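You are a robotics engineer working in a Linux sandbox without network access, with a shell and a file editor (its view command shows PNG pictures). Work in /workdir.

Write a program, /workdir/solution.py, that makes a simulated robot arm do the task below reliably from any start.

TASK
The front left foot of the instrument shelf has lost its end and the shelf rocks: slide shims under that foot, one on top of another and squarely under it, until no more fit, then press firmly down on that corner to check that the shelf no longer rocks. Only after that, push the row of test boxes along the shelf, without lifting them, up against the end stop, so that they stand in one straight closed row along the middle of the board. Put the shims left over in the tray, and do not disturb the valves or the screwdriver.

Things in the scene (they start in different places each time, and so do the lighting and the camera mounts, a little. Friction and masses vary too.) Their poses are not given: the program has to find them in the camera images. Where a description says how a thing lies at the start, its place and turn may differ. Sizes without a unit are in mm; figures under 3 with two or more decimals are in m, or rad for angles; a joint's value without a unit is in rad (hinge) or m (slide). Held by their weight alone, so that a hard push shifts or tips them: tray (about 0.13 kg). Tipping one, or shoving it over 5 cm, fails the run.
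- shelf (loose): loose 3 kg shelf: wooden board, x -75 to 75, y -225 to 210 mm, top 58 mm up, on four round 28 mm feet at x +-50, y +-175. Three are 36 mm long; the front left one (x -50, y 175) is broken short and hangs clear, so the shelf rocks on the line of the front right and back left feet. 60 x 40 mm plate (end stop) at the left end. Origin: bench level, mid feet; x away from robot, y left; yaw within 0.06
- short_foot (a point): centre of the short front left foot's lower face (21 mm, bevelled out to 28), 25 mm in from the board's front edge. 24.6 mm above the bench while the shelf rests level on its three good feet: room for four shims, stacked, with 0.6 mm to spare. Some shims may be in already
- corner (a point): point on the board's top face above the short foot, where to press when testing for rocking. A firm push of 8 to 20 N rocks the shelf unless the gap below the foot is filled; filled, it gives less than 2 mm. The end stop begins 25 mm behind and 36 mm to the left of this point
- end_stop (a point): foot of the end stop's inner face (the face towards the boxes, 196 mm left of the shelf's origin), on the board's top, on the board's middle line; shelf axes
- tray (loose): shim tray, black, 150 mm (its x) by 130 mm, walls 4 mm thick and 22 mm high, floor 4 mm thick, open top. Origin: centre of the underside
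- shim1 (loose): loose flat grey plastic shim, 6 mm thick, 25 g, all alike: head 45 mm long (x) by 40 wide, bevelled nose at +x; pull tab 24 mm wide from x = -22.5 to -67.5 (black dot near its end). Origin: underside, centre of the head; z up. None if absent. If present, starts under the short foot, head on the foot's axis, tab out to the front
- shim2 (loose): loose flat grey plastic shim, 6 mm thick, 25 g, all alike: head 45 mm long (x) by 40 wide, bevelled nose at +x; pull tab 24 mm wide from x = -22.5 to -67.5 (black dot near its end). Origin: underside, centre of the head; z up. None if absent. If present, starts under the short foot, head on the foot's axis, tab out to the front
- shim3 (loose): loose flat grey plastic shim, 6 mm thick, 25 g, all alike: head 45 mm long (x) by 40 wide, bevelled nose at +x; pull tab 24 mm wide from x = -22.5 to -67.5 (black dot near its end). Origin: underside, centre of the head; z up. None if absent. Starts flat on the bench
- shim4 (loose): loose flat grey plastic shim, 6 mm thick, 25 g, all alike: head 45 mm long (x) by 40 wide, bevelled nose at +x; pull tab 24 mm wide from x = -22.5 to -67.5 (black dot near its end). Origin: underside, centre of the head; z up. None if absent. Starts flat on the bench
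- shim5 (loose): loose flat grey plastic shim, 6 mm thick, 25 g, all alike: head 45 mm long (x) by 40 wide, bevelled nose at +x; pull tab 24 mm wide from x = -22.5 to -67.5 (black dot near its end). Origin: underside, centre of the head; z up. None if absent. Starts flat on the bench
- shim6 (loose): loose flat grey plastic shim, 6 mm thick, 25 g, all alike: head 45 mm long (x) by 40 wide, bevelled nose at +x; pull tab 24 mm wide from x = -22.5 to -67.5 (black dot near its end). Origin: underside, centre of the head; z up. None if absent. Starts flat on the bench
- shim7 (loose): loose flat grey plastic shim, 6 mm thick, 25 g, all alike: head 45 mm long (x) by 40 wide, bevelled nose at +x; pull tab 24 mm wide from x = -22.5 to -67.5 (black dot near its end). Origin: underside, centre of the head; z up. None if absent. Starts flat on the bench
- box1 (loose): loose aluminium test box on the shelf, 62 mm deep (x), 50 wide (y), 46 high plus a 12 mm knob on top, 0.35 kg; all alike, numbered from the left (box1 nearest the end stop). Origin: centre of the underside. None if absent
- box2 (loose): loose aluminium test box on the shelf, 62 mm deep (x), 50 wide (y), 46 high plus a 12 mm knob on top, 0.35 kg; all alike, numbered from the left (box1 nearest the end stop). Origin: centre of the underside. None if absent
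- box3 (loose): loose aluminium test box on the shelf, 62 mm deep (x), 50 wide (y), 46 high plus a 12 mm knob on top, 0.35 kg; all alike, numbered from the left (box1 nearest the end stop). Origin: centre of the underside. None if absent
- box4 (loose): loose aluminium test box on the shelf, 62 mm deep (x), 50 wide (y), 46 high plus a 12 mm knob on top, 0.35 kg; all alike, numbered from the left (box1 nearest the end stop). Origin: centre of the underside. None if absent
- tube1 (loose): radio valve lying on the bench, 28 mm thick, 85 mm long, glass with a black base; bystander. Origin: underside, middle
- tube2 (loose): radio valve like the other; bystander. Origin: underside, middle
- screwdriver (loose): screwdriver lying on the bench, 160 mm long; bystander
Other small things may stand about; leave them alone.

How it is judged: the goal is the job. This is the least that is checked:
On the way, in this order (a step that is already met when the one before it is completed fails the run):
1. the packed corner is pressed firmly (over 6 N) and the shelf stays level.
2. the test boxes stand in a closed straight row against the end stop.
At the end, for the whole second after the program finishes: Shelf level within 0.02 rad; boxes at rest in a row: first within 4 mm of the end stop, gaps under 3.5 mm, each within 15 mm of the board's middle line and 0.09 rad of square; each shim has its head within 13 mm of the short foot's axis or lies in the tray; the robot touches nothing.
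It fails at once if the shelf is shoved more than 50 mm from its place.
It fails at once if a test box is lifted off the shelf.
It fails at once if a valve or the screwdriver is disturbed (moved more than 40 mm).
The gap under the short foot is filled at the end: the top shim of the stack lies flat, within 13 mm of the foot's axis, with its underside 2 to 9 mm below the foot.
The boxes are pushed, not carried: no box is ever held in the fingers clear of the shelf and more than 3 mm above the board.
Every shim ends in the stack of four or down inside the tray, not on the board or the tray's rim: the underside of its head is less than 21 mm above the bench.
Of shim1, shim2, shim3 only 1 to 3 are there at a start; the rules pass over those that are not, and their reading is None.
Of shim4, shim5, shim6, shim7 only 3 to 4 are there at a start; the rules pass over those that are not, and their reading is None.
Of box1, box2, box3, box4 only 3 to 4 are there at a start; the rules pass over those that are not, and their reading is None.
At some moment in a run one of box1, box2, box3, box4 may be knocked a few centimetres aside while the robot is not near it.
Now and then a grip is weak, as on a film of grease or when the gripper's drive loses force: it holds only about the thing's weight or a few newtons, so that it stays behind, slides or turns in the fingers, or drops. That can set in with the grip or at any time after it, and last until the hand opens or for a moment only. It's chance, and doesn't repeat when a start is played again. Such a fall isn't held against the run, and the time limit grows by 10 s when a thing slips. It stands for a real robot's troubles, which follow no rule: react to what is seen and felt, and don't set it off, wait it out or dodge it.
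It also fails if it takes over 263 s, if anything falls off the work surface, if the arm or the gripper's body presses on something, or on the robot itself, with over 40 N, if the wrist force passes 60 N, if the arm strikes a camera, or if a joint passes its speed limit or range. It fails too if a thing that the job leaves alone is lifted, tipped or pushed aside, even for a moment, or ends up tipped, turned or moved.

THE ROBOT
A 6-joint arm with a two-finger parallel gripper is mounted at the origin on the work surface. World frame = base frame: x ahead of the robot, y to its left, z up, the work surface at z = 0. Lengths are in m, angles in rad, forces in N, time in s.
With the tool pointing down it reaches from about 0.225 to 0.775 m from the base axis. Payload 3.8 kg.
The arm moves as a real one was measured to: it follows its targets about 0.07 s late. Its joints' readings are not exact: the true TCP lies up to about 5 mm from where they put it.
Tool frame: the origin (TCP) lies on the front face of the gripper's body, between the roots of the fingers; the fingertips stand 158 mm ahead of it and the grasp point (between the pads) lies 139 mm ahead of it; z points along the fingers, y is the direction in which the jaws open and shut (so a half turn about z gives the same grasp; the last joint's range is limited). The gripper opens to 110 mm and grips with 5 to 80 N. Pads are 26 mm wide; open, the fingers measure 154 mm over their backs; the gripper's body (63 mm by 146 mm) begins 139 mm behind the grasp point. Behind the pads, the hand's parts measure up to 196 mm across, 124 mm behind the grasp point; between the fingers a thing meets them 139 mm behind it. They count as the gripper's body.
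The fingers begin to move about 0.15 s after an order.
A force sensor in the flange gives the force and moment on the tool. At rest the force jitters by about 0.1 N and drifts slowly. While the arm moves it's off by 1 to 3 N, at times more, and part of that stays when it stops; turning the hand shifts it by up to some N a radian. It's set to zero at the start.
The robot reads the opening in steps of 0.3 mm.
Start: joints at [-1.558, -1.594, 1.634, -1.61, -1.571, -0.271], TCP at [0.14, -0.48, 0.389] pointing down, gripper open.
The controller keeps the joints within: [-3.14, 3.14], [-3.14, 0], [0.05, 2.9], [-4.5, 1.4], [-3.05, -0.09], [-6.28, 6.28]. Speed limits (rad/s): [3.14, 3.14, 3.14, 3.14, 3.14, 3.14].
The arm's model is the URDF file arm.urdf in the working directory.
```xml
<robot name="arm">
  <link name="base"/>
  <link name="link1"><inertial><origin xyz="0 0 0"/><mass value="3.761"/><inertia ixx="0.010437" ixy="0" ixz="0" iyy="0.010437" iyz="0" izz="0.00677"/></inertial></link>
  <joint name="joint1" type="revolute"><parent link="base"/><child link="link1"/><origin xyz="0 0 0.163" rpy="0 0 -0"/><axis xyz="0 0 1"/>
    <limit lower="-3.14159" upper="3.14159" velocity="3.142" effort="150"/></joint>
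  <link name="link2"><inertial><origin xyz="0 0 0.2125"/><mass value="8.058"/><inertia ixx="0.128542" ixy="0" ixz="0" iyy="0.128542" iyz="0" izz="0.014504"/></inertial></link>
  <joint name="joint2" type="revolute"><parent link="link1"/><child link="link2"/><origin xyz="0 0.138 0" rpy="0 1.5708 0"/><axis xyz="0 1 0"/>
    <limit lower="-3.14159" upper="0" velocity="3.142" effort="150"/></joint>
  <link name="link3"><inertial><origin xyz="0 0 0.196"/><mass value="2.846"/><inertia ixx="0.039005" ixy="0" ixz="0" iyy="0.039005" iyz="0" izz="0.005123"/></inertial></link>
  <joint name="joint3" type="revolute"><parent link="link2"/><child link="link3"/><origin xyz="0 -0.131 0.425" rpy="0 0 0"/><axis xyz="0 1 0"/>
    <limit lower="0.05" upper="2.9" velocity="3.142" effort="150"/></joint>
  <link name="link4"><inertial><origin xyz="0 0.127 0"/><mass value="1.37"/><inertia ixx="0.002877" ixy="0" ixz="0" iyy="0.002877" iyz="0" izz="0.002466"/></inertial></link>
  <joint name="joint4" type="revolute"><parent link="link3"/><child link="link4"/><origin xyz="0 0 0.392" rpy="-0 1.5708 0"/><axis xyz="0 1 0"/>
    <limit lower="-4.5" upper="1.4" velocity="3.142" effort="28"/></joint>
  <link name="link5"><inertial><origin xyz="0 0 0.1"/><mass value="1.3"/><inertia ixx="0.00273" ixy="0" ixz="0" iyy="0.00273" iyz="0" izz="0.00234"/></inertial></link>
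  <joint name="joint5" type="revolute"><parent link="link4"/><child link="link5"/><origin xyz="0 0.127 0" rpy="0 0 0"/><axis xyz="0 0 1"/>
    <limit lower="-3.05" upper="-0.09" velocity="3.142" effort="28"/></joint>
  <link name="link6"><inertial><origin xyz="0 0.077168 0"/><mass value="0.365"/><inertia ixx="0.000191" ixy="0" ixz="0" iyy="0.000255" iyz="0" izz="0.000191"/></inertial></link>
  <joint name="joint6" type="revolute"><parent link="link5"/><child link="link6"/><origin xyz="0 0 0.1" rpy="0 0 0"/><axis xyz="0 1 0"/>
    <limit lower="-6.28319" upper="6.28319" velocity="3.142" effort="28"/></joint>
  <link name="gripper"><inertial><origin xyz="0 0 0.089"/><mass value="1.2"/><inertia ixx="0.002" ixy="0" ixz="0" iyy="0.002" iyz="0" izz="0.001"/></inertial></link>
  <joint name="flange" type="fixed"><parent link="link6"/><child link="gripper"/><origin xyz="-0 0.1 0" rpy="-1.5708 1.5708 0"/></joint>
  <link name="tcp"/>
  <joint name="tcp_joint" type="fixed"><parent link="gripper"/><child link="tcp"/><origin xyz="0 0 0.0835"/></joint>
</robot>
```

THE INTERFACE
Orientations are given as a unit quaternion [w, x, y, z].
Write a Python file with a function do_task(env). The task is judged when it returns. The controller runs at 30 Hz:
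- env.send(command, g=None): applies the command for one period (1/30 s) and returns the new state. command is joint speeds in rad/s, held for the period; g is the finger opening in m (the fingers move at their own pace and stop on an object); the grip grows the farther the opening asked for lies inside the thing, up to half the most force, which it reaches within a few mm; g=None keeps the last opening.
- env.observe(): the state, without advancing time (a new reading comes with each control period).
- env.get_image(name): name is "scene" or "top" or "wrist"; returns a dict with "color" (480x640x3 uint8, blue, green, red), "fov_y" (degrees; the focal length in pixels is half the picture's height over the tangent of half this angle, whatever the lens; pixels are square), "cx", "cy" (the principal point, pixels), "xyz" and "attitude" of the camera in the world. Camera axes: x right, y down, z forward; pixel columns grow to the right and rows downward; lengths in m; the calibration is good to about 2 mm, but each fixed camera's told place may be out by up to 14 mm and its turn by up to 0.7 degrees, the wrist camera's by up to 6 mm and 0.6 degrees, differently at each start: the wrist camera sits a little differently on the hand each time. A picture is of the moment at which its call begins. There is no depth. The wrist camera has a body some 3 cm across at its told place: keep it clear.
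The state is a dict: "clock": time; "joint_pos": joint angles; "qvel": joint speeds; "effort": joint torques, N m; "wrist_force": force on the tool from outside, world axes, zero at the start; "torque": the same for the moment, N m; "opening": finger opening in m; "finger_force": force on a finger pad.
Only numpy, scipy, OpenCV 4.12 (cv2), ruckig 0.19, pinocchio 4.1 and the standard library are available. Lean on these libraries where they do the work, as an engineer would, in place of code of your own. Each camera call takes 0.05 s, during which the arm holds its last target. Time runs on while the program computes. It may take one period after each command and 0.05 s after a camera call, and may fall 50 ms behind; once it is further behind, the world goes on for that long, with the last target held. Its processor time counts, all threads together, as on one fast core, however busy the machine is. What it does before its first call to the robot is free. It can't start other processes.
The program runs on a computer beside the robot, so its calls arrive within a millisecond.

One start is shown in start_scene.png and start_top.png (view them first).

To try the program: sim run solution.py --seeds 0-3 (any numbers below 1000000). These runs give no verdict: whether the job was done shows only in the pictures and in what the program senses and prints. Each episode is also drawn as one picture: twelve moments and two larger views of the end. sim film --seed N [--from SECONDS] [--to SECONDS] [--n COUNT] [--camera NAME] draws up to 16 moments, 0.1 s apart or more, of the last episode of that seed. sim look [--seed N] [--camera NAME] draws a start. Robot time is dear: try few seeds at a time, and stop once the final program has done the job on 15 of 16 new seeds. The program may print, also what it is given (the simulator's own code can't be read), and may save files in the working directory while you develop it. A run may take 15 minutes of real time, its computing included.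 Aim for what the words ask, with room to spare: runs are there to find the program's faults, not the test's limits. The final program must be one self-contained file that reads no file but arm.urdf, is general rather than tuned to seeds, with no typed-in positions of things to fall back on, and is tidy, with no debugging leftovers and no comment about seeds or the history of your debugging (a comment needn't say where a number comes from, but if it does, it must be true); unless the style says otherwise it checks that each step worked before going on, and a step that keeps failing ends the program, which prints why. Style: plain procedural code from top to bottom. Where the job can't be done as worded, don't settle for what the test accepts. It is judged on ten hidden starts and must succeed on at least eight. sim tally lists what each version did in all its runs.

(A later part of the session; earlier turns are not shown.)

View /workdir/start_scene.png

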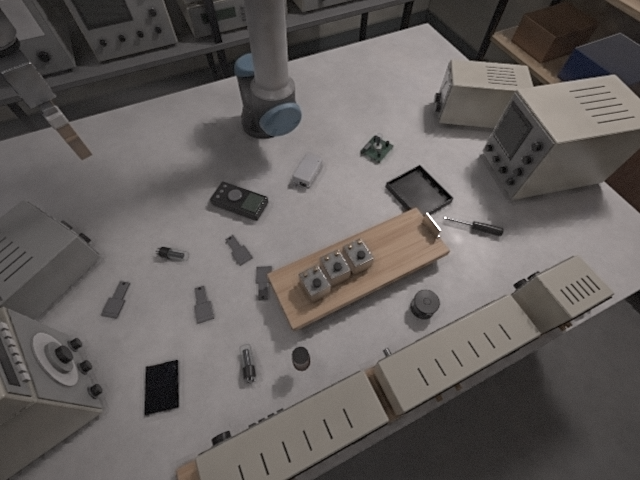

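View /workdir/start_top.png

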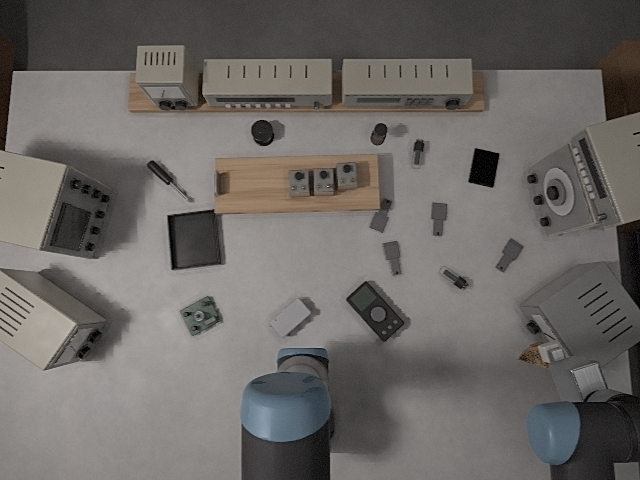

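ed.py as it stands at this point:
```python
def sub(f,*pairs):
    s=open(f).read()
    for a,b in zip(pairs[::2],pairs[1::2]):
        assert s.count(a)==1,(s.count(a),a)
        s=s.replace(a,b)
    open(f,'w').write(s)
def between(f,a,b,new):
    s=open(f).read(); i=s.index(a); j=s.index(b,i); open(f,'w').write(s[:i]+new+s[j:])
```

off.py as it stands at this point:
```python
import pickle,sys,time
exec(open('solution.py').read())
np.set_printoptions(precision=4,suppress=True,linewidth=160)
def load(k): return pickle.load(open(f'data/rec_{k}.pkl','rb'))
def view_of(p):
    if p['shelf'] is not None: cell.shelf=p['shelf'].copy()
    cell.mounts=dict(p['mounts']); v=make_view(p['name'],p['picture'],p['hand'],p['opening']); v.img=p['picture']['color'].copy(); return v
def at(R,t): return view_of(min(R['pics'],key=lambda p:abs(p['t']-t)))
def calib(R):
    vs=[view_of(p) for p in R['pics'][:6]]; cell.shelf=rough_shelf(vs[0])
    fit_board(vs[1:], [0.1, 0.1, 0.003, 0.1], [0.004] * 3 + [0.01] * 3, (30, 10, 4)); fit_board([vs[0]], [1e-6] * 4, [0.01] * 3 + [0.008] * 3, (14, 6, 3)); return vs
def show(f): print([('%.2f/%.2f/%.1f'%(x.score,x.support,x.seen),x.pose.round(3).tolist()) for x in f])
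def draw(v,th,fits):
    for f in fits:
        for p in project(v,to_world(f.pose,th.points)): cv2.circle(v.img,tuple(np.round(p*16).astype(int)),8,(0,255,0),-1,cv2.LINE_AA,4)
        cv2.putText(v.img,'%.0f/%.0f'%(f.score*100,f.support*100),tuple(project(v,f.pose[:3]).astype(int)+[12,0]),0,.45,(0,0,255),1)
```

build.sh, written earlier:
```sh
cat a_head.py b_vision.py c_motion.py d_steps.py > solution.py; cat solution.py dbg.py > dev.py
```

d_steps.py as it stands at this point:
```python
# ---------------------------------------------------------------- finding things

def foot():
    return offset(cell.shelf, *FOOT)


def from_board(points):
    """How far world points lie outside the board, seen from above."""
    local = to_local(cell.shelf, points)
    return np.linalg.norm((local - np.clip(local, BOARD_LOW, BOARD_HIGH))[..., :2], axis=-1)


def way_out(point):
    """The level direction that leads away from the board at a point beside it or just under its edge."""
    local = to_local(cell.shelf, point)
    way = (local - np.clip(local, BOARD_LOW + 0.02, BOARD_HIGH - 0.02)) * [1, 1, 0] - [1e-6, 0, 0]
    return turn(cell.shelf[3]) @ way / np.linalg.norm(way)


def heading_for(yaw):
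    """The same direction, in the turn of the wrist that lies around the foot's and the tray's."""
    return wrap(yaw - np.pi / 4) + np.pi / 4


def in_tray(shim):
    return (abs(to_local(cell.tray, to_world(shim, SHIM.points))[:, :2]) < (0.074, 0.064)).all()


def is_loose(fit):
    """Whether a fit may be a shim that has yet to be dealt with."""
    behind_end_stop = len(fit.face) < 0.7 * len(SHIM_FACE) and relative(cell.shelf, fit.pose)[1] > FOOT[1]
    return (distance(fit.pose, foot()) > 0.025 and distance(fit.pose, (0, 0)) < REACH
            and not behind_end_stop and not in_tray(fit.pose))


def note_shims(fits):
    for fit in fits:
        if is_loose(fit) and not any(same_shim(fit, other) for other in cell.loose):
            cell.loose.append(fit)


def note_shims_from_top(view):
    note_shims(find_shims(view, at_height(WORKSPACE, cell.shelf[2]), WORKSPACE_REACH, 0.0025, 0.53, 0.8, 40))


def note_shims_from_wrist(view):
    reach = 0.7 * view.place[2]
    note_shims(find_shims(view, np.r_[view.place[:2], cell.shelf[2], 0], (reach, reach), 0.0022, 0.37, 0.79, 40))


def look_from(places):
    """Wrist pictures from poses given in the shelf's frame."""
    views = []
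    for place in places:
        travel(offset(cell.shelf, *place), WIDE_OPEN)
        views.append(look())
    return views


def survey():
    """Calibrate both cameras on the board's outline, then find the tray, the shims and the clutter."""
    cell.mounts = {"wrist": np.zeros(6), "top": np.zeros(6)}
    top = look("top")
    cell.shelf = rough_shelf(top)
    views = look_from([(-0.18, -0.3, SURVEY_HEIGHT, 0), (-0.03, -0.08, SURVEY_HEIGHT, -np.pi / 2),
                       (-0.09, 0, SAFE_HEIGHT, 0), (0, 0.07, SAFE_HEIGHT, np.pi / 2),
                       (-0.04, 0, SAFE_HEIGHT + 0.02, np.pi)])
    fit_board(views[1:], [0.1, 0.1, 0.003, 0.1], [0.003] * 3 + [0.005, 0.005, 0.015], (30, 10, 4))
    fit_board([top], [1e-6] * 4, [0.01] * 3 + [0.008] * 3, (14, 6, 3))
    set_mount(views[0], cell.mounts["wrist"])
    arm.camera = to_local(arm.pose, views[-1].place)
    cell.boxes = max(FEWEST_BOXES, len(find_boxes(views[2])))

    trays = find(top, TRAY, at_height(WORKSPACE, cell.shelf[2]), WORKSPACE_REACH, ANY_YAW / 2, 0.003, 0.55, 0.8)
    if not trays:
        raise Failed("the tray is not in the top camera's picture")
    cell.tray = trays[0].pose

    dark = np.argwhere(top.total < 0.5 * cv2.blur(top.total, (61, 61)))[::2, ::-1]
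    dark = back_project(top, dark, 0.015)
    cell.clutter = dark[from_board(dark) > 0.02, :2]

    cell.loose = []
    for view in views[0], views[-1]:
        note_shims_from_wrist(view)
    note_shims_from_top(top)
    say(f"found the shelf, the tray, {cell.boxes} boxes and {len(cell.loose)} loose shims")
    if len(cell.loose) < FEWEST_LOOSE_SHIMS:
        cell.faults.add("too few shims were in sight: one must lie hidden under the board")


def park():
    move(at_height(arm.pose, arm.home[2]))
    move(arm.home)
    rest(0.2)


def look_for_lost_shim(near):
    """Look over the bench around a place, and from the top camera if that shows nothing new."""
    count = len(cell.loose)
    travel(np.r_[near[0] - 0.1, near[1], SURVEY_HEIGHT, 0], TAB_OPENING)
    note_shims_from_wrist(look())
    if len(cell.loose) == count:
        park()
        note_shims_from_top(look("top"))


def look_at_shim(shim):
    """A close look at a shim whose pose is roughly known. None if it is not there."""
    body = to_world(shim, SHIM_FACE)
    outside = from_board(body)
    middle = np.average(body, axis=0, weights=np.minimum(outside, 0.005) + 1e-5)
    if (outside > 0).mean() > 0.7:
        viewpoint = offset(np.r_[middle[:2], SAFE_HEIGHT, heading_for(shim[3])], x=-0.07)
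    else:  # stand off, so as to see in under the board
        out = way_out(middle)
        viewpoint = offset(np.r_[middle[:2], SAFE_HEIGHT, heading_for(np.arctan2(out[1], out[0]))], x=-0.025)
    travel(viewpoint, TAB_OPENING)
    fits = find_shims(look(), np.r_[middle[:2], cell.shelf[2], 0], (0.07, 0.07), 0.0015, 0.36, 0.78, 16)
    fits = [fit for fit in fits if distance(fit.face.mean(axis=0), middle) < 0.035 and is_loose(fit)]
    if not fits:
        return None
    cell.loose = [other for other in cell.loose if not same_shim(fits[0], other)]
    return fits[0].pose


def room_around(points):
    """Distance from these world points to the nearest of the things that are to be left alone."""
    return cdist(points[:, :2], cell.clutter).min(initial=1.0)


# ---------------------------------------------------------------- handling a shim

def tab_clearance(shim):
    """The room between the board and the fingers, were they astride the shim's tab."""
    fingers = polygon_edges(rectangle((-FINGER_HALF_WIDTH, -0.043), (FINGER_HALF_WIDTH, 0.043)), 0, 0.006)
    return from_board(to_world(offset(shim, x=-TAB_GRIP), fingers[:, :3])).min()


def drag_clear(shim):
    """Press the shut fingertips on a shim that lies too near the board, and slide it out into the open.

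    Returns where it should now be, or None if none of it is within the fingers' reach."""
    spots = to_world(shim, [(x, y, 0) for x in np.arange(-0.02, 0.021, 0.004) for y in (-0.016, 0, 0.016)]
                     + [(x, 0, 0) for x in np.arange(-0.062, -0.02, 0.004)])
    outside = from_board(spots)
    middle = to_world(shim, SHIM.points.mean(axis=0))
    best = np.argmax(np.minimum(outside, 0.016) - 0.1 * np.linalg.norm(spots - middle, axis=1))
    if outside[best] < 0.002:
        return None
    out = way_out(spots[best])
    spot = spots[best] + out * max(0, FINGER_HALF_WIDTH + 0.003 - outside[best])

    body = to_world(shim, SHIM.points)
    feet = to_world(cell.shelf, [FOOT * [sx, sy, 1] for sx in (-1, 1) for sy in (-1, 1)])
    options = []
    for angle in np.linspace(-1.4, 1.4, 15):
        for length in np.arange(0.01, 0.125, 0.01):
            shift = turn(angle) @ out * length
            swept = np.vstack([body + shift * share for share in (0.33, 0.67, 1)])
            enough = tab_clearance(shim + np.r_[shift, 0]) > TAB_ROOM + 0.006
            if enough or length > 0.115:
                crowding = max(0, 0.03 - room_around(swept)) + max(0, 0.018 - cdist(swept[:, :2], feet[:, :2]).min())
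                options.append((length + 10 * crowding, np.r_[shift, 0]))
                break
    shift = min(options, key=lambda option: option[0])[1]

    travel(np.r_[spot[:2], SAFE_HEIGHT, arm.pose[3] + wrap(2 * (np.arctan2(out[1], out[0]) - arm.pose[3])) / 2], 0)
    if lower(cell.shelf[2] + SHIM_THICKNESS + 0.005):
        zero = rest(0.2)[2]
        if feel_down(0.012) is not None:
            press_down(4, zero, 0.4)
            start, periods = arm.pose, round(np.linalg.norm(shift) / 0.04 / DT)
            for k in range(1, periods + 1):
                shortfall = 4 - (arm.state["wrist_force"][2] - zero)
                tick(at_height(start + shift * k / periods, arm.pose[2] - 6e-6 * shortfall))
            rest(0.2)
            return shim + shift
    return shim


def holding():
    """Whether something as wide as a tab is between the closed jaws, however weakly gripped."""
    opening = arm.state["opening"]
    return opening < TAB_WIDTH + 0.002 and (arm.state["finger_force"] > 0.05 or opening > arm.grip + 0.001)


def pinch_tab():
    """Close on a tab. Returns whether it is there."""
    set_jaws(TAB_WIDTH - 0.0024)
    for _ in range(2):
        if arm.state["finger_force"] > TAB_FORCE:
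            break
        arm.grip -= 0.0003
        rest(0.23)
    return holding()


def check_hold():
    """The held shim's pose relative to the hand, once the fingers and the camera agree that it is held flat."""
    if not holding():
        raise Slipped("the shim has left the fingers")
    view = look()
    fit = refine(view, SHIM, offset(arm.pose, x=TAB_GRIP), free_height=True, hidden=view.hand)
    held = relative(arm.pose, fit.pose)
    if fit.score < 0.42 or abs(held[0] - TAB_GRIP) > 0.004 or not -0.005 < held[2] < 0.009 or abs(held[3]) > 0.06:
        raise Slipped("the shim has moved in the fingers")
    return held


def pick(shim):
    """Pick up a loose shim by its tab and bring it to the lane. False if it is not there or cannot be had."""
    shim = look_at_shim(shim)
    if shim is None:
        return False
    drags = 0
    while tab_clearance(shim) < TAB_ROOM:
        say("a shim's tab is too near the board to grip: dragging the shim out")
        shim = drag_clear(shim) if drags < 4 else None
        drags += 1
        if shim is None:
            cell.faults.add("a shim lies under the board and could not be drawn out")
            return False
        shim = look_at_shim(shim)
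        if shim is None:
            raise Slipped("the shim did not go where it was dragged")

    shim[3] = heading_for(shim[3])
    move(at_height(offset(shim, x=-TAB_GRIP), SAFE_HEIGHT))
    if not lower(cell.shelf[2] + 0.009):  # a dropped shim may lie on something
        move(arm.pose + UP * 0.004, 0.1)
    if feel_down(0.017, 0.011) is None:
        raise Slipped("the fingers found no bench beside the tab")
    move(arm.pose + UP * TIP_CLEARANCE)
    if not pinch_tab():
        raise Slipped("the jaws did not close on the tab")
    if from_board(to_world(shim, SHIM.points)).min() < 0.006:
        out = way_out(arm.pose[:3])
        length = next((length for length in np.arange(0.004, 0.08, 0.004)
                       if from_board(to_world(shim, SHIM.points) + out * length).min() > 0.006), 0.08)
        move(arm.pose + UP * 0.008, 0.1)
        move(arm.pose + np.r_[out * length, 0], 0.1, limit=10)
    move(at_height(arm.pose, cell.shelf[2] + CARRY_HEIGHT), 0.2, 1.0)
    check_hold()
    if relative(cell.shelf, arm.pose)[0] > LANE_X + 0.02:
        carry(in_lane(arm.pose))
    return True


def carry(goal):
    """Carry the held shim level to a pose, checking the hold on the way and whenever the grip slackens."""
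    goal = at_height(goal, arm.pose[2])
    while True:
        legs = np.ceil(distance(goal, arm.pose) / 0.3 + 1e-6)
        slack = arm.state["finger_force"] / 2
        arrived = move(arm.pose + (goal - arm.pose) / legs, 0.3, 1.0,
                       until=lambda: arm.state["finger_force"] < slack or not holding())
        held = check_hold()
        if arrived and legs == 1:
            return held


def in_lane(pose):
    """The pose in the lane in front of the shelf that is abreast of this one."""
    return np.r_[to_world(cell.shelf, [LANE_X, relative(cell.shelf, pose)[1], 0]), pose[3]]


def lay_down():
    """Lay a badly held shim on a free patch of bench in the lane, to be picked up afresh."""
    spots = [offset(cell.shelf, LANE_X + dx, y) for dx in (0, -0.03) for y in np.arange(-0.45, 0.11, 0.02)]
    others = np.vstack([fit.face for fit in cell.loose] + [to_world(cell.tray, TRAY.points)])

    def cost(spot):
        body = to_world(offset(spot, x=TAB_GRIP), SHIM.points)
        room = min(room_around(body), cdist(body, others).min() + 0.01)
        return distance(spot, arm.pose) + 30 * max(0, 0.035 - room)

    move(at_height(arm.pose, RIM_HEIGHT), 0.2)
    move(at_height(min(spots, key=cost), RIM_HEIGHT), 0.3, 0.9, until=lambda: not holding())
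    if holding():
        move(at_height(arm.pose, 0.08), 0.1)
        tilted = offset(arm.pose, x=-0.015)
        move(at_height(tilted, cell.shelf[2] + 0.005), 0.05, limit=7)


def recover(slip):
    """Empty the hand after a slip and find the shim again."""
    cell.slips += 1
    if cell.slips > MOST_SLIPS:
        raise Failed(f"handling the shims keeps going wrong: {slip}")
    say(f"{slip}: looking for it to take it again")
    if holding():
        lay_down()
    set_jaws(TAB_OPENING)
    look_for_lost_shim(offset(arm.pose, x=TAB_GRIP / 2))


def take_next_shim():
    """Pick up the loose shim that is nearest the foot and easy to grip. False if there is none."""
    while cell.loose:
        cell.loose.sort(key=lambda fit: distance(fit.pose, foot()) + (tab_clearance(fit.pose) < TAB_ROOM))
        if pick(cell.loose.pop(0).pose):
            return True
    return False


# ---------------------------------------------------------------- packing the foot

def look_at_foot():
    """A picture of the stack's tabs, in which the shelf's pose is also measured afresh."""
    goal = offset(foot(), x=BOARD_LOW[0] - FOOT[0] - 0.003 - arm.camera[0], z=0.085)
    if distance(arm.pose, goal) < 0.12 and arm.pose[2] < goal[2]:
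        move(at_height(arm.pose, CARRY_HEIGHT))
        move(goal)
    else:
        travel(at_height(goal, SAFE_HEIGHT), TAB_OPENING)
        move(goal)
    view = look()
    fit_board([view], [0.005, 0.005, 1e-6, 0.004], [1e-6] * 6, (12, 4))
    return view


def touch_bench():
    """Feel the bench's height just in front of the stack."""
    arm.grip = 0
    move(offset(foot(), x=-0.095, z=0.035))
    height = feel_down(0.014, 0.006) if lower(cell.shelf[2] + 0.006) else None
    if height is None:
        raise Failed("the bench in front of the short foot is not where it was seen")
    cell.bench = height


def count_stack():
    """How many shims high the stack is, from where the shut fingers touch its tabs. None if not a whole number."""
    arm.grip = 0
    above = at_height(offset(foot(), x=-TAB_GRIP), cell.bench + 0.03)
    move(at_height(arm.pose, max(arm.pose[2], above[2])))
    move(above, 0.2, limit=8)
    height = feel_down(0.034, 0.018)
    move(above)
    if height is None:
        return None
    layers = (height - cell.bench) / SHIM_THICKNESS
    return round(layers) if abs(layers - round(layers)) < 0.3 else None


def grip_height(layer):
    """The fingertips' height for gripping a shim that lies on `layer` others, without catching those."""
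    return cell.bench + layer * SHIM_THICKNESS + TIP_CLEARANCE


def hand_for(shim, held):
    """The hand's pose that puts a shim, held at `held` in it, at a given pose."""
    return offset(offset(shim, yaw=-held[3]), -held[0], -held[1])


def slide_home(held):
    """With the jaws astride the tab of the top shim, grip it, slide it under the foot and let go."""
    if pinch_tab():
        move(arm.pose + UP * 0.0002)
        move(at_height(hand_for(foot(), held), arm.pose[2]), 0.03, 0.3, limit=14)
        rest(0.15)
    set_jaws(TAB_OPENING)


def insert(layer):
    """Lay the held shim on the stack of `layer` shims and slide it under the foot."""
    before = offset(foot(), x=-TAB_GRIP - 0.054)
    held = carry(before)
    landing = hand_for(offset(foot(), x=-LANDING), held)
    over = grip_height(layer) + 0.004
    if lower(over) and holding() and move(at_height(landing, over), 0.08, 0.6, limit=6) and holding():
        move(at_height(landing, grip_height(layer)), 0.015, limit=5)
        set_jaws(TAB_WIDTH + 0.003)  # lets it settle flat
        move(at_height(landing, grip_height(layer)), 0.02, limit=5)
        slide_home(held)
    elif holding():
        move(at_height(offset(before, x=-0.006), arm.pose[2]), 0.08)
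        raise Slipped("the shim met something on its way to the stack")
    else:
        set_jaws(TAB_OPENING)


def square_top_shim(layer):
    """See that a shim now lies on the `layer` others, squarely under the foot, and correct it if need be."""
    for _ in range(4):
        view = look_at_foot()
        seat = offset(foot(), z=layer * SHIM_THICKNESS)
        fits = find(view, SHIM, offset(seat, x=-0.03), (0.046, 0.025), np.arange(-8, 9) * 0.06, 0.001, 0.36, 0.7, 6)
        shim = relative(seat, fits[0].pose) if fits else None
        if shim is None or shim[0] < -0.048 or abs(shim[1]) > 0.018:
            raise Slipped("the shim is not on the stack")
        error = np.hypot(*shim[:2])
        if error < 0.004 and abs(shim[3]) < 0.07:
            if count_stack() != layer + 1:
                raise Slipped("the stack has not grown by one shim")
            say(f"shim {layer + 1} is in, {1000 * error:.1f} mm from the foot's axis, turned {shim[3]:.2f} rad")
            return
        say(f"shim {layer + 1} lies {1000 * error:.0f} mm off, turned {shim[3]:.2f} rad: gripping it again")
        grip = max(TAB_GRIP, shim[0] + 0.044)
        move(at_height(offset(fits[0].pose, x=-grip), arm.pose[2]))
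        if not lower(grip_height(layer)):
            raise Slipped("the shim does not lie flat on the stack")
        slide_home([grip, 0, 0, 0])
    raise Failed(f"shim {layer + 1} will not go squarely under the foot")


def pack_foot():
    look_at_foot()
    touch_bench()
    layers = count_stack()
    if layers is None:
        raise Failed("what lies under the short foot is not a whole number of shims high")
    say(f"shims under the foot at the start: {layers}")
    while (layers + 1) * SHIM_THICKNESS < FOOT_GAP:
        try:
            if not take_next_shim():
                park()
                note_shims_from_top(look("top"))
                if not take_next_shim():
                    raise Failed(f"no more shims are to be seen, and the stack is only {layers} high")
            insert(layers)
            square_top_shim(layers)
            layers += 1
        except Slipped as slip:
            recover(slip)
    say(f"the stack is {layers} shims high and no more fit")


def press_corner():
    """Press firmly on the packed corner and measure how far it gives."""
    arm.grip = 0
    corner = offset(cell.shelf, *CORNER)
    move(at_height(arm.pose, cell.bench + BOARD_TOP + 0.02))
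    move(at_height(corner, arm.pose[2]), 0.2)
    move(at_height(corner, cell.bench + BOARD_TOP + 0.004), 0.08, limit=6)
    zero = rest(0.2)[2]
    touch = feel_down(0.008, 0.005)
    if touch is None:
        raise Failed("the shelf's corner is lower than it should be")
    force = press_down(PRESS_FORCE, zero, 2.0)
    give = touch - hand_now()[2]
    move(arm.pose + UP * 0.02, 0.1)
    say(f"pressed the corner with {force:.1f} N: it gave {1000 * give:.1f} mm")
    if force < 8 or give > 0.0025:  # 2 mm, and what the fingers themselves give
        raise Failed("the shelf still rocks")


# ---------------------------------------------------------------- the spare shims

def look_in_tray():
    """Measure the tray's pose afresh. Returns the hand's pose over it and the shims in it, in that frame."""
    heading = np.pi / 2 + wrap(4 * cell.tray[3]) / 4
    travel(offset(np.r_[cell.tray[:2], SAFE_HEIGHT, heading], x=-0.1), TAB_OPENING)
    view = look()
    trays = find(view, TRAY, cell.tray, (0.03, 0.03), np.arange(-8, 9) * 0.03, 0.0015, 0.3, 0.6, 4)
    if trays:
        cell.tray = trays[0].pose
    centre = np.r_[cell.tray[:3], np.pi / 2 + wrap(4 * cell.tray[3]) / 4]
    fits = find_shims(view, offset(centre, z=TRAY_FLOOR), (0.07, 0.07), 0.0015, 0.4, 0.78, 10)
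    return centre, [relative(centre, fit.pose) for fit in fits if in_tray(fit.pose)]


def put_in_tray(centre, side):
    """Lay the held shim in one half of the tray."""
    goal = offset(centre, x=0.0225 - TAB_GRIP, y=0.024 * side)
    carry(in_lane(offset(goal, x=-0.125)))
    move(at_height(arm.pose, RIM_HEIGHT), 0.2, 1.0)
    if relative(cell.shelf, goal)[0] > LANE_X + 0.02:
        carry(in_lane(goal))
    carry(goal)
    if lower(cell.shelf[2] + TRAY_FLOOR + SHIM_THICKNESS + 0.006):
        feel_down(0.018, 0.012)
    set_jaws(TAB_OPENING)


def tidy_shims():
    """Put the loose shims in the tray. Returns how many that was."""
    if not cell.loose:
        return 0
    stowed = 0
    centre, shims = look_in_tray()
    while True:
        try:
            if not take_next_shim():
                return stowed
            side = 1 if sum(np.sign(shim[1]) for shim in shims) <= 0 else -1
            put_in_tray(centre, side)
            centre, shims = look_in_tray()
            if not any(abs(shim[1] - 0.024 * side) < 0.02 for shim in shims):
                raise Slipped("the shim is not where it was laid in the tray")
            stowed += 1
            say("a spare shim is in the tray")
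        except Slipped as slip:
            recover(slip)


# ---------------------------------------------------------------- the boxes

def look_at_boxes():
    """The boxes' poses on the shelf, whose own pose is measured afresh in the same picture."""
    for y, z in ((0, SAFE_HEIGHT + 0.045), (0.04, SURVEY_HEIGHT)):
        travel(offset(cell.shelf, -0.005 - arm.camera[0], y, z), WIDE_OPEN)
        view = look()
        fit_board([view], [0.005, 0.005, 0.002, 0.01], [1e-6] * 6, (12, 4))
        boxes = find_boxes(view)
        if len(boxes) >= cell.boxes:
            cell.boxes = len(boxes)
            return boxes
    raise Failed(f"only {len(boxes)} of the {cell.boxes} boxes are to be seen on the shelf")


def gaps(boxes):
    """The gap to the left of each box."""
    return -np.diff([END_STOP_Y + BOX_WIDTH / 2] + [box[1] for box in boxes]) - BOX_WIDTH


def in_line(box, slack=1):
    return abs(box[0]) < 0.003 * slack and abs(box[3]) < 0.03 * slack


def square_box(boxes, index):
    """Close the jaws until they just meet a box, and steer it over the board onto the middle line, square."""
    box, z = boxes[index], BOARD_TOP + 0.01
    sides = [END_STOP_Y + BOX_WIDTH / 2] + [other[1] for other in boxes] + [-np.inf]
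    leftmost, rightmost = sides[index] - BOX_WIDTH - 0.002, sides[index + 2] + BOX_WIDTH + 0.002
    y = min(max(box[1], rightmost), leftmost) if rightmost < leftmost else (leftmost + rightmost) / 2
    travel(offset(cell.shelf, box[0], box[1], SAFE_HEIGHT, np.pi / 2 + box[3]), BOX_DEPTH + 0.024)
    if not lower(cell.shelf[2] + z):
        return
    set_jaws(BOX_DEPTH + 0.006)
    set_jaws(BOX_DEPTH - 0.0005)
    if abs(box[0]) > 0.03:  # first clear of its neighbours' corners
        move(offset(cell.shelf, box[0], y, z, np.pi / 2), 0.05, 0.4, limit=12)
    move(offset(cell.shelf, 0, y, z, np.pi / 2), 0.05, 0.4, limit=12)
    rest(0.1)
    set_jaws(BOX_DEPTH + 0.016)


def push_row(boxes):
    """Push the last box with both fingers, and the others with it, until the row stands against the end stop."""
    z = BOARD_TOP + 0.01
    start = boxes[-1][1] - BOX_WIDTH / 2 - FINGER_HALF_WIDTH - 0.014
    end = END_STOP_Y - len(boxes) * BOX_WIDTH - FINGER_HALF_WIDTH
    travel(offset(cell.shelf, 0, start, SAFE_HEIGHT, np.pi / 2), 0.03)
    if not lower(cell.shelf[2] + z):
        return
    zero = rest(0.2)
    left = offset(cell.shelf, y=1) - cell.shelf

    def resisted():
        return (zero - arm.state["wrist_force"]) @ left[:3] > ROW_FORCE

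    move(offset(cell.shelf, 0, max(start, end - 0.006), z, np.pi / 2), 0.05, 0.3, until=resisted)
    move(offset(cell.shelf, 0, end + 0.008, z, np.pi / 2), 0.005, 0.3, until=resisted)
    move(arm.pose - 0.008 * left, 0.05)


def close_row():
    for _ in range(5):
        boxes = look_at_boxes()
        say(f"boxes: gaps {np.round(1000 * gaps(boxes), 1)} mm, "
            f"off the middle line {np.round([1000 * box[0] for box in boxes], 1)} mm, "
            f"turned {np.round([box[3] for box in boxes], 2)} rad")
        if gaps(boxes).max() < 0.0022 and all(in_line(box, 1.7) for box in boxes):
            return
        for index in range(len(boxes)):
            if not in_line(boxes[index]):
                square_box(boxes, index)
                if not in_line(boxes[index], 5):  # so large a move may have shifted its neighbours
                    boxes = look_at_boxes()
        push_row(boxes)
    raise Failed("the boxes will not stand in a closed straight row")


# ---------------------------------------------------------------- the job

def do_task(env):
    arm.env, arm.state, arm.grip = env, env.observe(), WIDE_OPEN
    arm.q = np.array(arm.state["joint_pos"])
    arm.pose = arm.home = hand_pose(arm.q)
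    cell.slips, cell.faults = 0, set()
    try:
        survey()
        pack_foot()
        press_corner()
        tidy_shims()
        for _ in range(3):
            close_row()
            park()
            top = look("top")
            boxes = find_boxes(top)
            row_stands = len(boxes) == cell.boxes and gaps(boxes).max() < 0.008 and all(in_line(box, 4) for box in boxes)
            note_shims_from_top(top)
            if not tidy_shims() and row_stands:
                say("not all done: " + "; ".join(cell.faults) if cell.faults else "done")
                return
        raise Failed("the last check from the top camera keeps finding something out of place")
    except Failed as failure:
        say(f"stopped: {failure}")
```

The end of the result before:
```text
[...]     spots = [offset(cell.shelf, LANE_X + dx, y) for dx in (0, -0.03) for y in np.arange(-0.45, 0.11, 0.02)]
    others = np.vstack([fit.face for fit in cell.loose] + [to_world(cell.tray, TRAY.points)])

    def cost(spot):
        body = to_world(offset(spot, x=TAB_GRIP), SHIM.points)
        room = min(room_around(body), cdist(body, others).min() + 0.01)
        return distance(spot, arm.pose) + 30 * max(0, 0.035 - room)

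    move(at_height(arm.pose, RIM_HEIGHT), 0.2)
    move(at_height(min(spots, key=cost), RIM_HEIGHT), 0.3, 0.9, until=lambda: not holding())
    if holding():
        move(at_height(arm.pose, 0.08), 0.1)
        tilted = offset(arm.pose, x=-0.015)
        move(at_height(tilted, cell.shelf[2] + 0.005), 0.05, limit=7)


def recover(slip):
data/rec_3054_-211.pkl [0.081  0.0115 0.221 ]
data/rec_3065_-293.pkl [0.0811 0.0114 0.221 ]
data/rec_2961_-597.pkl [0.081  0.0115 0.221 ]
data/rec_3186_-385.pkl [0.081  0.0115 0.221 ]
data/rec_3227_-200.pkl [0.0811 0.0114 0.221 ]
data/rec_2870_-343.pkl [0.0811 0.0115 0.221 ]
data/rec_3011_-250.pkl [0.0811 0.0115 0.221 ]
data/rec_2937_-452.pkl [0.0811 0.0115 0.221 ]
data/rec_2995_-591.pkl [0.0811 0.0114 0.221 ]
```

```bash
cd /workdir; python3 - <<'EOF'
from ed import *
sub('d_steps.py','''    local = to_local(cell.shelf, point)
    way = (local - np.clip(local, BOARD_LOW + 0.02, BOARD_HIGH - 0.02)) * [1, 1, 0] - [1e-6, 0, 0]
''','''    local = to_local(cell.shelf, point)
    inset = 0 if from_board(point) > 0.001 else 0.02
    way = (local - np.clip(local, BOARD_LOW + inset, BOARD_HIGH - inset)) * [1, 1, 0] - [1e-6, 0, 0]
''')
EOF
sh build.sh; sim run dev.py --seeds 100-105
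```

```text
seed 100: ran (127.5 s, 2.95 s of it while the program computed)
  peaks (forces smoothed over 0.04 s; joint_speed as a share of its limit): {'wrist_N': 12.92, 'joint_speed': 0.76}
  printed:
    [  6.7 s] found the shelf, the tray, 4 boxes and 4 loose shims
    [ 15.7 s] shims under the foot at the start: 2
    [ 31.1 s] shim 3 is in, 1.7 mm from the foot's axis, turned -0.02 rad
    [ 50.5 s] shim 4 is in, 1.2 mm from the foot's axis, turned -0.01 rad
    [ 50.5 s] the stack is 4 shims high and no more fit
    [ 55.5 s] pressed the corner with 11.4 N: it gave 1.3 mm
    [ 74.4 s] a spare shim is in the tray
    [ 92.7 s] a spare shim is in the tray
    [ 94.0 s] boxes: gaps [125.8  12.9  12.9  -0.9] mm, off the middle line [-3.9 -7.3  9.3 34.2] mm, turned [ 0.05 -0.03  0.07  0.04] rad
    [123.1 s] boxes: gaps [-0.3  0.4  0.6  0.4] mm, off the middle line [0.9 0.6 0.6 0.3] mm, turned [ 0.01  0.   -0.01 -0.01] rad
    [125.5 s] done
    rec 3185_-671
seed 101: ran (122.83 s, 2.93 s of it while the program computed)
  peaks (forces smoothed over 0.04 s; joint_speed as a share of its limit): {'wrist_N': 13.13, 'joint_speed': 0.76}
  printed:
    [  6.6 s] found the shelf, the tray, 4 boxes and 4 loose shims
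    [ 16.1 s] shims under the foot at the start: 1
    [ 32.1 s] shim 2 is in, 1.6 mm from the foot's axis, turned 0.01 rad
    [ 49.0 s] shim 3 is in, 2.0 mm from the foot's axis, turned -0.03 rad
    [ 66.9 s] shim 4 is in, 1.0 mm from the foot's axis, turned -0.01 rad
    [ 66.9 s] the stack is 4 shims high and no more fit
    [ 72.0 s] pressed the corner with 11.9 N: it gave 1.2 mm
    [ 93.2 s] a spare shim is in the tray
    [ 94.7 s] boxes: gaps [137.8  -0.3  17.5  11.8] mm, off the middle line [-27.3  -0.1  -0.   -6.3] mm, turned [ 0.03  0.03 -0.04  0.04] rad
    [118.9 s] boxes: gaps [-0.5  0.9  0.5  0.6] mm, off the middle line [ 0.4  0.5  0.6 -0.3] mm, turned [-0.04 -0.01  0.01  0.01] rad
    [120.9 s] done
    rec 3018_-437
seed 102: ran (144.47 s, 3.56 s of it while the program computed)
  peaks (forces smoothed over 0.04 s; joint_speed as a share of its limit): {'wrist_N': 12.79, 'joint_speed': 0.76}
  printed:
    [  6.5 s] found the shelf, the tray, 4 boxes and 5 loose shims
    [ 15.0 s] shims under the foot at the start: 2
    [ 29.9 s] shim 3 is in, 2.1 mm from the foot's axis, turned -0.02 rad
    [ 47.7 s] shim 4 is in, 1.9 mm from the foot's axis, turned 0.03 rad
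    [ 47.7 s] the stack is 4 shims high and no more fit
    [ 52.8 s] pressed the corner with 11.6 N: it gave 1.2 mm
    [ 71.5 s] a spare shim is in the tray
    [ 88.9 s] a spare shim is in the tray
    [105.6 s] a spare shim is in the tray
    [107.0 s] boxes: gaps [129.1   8.2  -1.4  28.7] mm, off the middle line [ 9.2  7.2 30.2 -3.7] mm, turned [-0.02  0.07  0.08  0.06] rad
    [136.1 s] boxes: gaps [-0.  -0.3  1.3 -0.2] mm, off the middle line [1.3 1.9 0.6 0.6] mm, turned [0.01 0.01 0.01 0.03] rad
    [140.4 s] boxes: gaps [-0.3  0.1  1.3  0.3] mm, off the middle line [ 1.1  0.9  0.6 -0.4] mm, turned [0.   0.01 0.   0.01] rad
    [142.6 s] done
    rec 3036_-544
seed 103: ran (125.57 s, 2.83 s of it while the program computed)
  peaks (forces smoothed over 0.04 s; joint_speed as a share of its limit): {'wrist_N': 12.71, 'joint_speed': 0.76}
  printed:
    [  6.7 s] found the shelf, the tray, 4 boxes and 4 loose shims
    [ 15.6 s] shims under the foot at the start: 2
    [ 34.9 s] shim 3 is in, 0.7 mm from the foot's axis, turned -0.00 rad
    [ 51.5 s] shim 4 is in, 1.2 mm from the foot's axis, turned 0.01 rad
    [ 51.5 s] the stack is 4 shims high and no more fit
    [ 56.6 s] pressed the corner with 11.8 N: it gave 1.3 mm
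    [ 75.1 s] a spare shim is in the tray
    [ 93.5 s] a spare shim is in the tray
    [ 94.9 s] boxes: gaps [128.2   9.9  27.7  -0.2] mm, off the middle line [-4.1 -6.3  7.1 -5.6] mm, turned [-0.04  0.05 -0.09 -0.11] rad
    [121.4 s] boxes: gaps [-0.1  0.5  0.5  0.3] mm, off the middle line [0.9 0.6 0.4 0.8] mm, turned [-0.01 -0.01 -0.04  0.01] rad
    [123.7 s] done
    rec 3092_-414
seed 104: ran (139.18 s, 3.17 s of it while the program computed)
  peaks (forces smoothed over 0.04 s; joint_speed as a share of its limit): {'wrist_N': 13.07, 'joint_speed': 0.76}
  printed:
    [  6.7 s] found the shelf, the tray, 3 boxes and 5 loose shims
    [ 15.8 s] shims under the foot at the start: 2
    [ 31.3 s] shim 3 is in, 1.6 mm from the foot's axis, turned -0.02 rad
    [ 51.0 s] shim 4 is in, 0.3 mm from the foot's axis, turned 0.00 rad
    [ 51.0 s] the stack is 4 shims high and no more fit
    [ 56.1 s] pressed the corner with 11.5 N: it gave 1.3 mm
    [ 74.2 s] a spare shim is in the tray
    [ 93.0 s] a spare shim is in the tray
    [111.4 s] a spare shim is in the tray
    [112.8 s] boxes: gaps [142.   60.   12.2] mm, off the middle line [45.9 -3.7  0. ] mm, turned [0.01 0.06 0.03] rad
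    [134.9 s] boxes: gaps [-0.1 -0.4  1. ] mm, off the middle line [ 0.1 -0.2 -0.3] mm, turned [ 0.    0.01 -0.02] rad
    [137.3 s] done
    rec 3224_-393
seed 105: ran (118.86 s, 2.92 s of it while the program computed)
  peaks (forces smoothed over 0.04 s; joint_speed as a share of its limit): {'wrist_N': 12.3, 'joint_speed': 0.76}
  printed:
    [  6.6 s] found the shelf, the tray, 3 boxes and 4 loose shims
    [ 16.0 s] shims under the foot at the start: 1
    [ 31.9 s] shim 2 is in, 2.9 mm from the foot's axis, turned 0.05 rad
    [ 49.9 s] shim 3 is in, 1.8 mm from the foot's axis, turned 0.03 rad
    [ 67.2 s] shim 4 is in, 2.6 mm from the foot's axis, turned -0.05 rad
    [ 67.2 s] the stack is 4 shims high and no more fit
    [ 72.3 s] pressed the corner with 11.6 N: it gave 1.3 mm
    [ 91.7 s] a spare shim is in the tray
    [ 93.2 s] boxes: gaps [188.1  -2.1  29.2] mm, off the middle line [ -1.5 -38.7   7.5] mm, turned [-0.01 -0.02 -0.04] rad
    [114.8 s] boxes: gaps [-0.8  1.1  0.6] mm, off the middle line [-1.9  1.5  1.5] mm, turned [0.01 0.01 0.01] rad
    [117.0 s] done
    rec 3006_-262
seed 100 drawn, picture: /workdir/pics/film_27_100.png
seed 101 drawn, picture: /workdir/pics/film_27_101.png
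seed 102 drawn, picture: /workdir/pics/film_27_102.png
seed 103 drawn, picture: /workdir/pics/film_27_103.png
seed 104 drawn, picture: /workdir/pics/film_27_104.png
seed 105 drawn, picture: /workdir/pics/film_27_105.png
6 run
```

```bash
cd /workdir; cat > chk.py <<'EOF'
import pickle,sys,numpy as np,cv2
rows=[]
for k in sys.argv[1:]:
    R=pickle.load(open(f'data/rec_{k}.pkl','rb')); P=R['pics']; tops=[p['picture']['color'] for p in P if p['name']=='top']
    a,b=tops[0][100:370,70:590],tops[-1][100:370,70:590]
    d=cv2.convertScaleAbs(cv2.absdiff(cv2.GaussianBlur(a,(3,3),0),cv2.GaussianBlur(b,(3,3),0)),alpha=4)
    st=[p for p in P if p['name']=='wrist' and abs(p['hand'][2]-p['shelf'][2]-.085)<.002][-1]['picture']['color'][60:195,250:410]
    rows.append(np.hstack([a,b,d,cv2.convertScaleAbs(cv2.resize(st,None,fx=2,fy=2,interpolation=cv2.INTER_CUBIC),alpha=1.5)]))
cv2.imwrite('m.png',np.vstack(rows))
EOF
python3 chk.py 3185_-671 3018_-437 3036_-544 3092_-414 3224_-393 3006_-262
python3 - <<'EOF'
from off import *
for k in '3185_-671 3018_-437 3036_-544 3092_-414 3224_-393 3006_-262'.split():
    R=load(k)
    for p in R['pics'][1:]:
        if p['name']=='top':
            b=find_boxes(view_of(p)); print(k,(gaps(b)*1000).round(1),(np.array(b)[:,0]*1000).round(1),np.array(b)[:,3].round(2))
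    print('   shelf moved',((R['pics'][-1]['shelf']-R['pics'][6]['shelf'])*1000).round(1))
EOF
```

View /workdir/m.png

```text
3185_-671 [ 2.9  0.1 -0.6 -2.3] [-0.2  0.  -0.2 -1.2] [0.05 0.04 0.09 0.  ]
   shelf moved [-0.2 -0.2 -0.3 -0.1]
3018_-437 [-0.  -1.1 -0.7  0.1] [-0.9 -0.9 -0.8 -1.7] [-0.02  0.   -0.06 -0.04]
   shelf moved [-0.2 -0.3 -0.2 -0.4]
3036_-544 [50.2  0.7 -0.8] [0.7 1.2 1.6] [-0.02 -0.02  0.02]
3036_-544 [0.1 0.  0.7 0.1] [-3.6  0.7  1.2  1.6] [ 0.   -0.02 -0.02 -0.  ]
   shelf moved [-0.1 -0.  -0.3 -0. ]
3092_-414 [ 0.5  4.6 -0.8 -2.8] [-1.1 -1.3 -1.2 -0.2] [-0.    0.03  0.   -0.05]
   shelf moved [-0.   0.1 -0.  -0.1]
3224_-393 [ 3.1 -3.5  3.3] [-1.6 -1.8 -2.2] [-0.    0.   -0.04]
   shelf moved [-0.  -0.1 -0.  -0.1]
3006_-262 [ 0.3  1.6 -2. ] [-4.8 -2.6 -3.5] [0.05 0.02 0.07]
   shelf moved [ 0.   0.  -0.1 -0.5]
```

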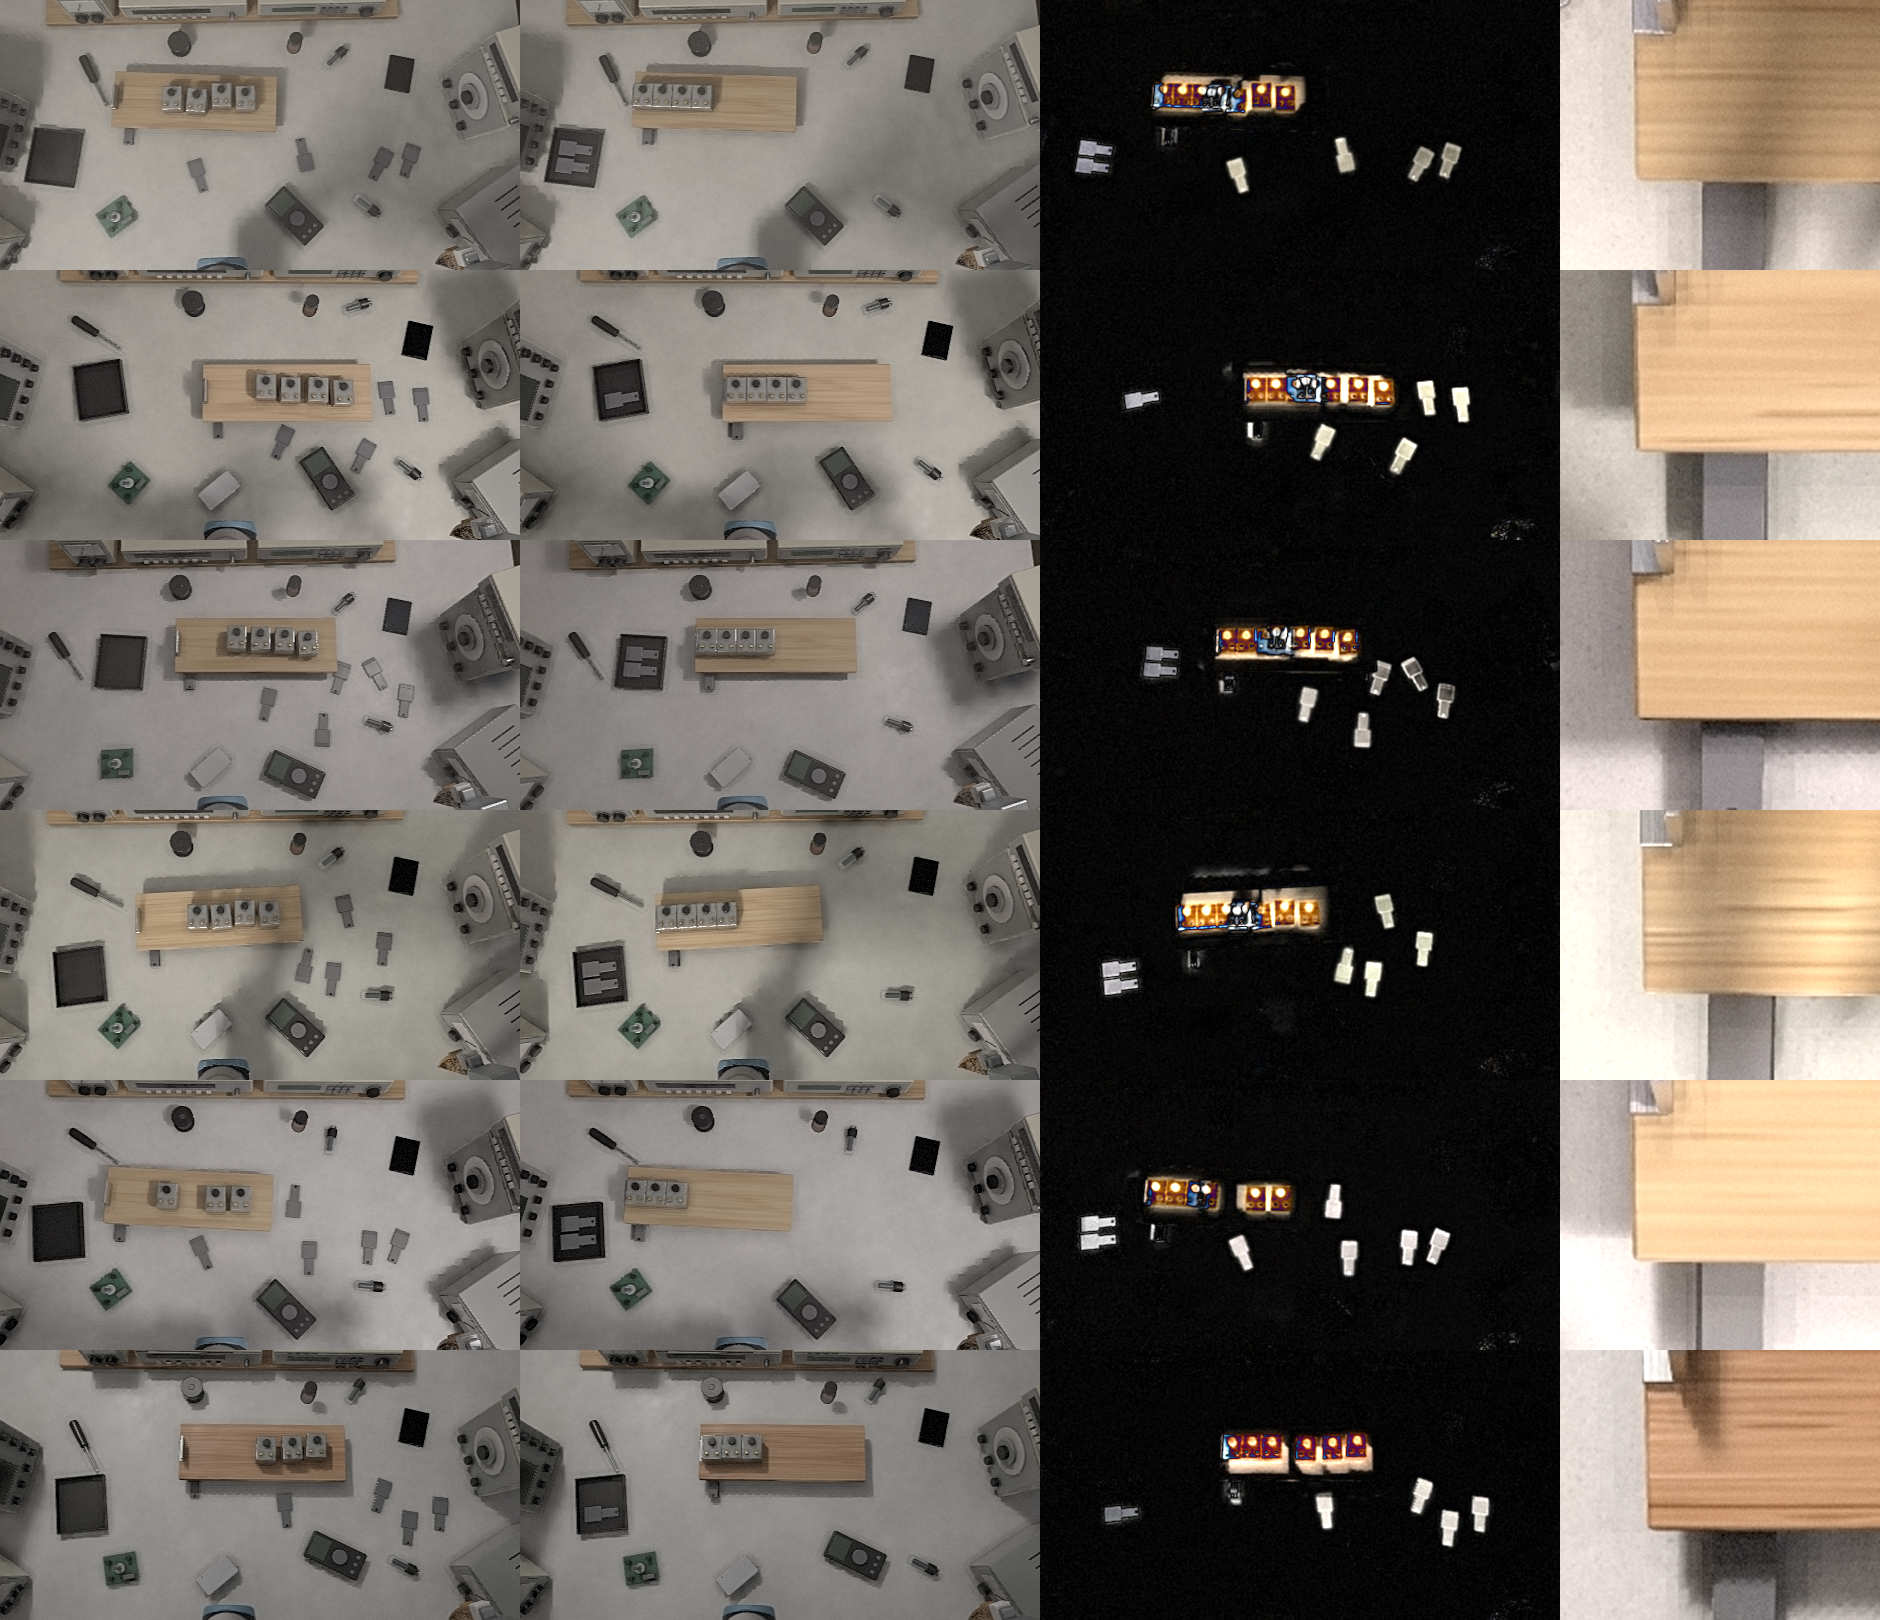

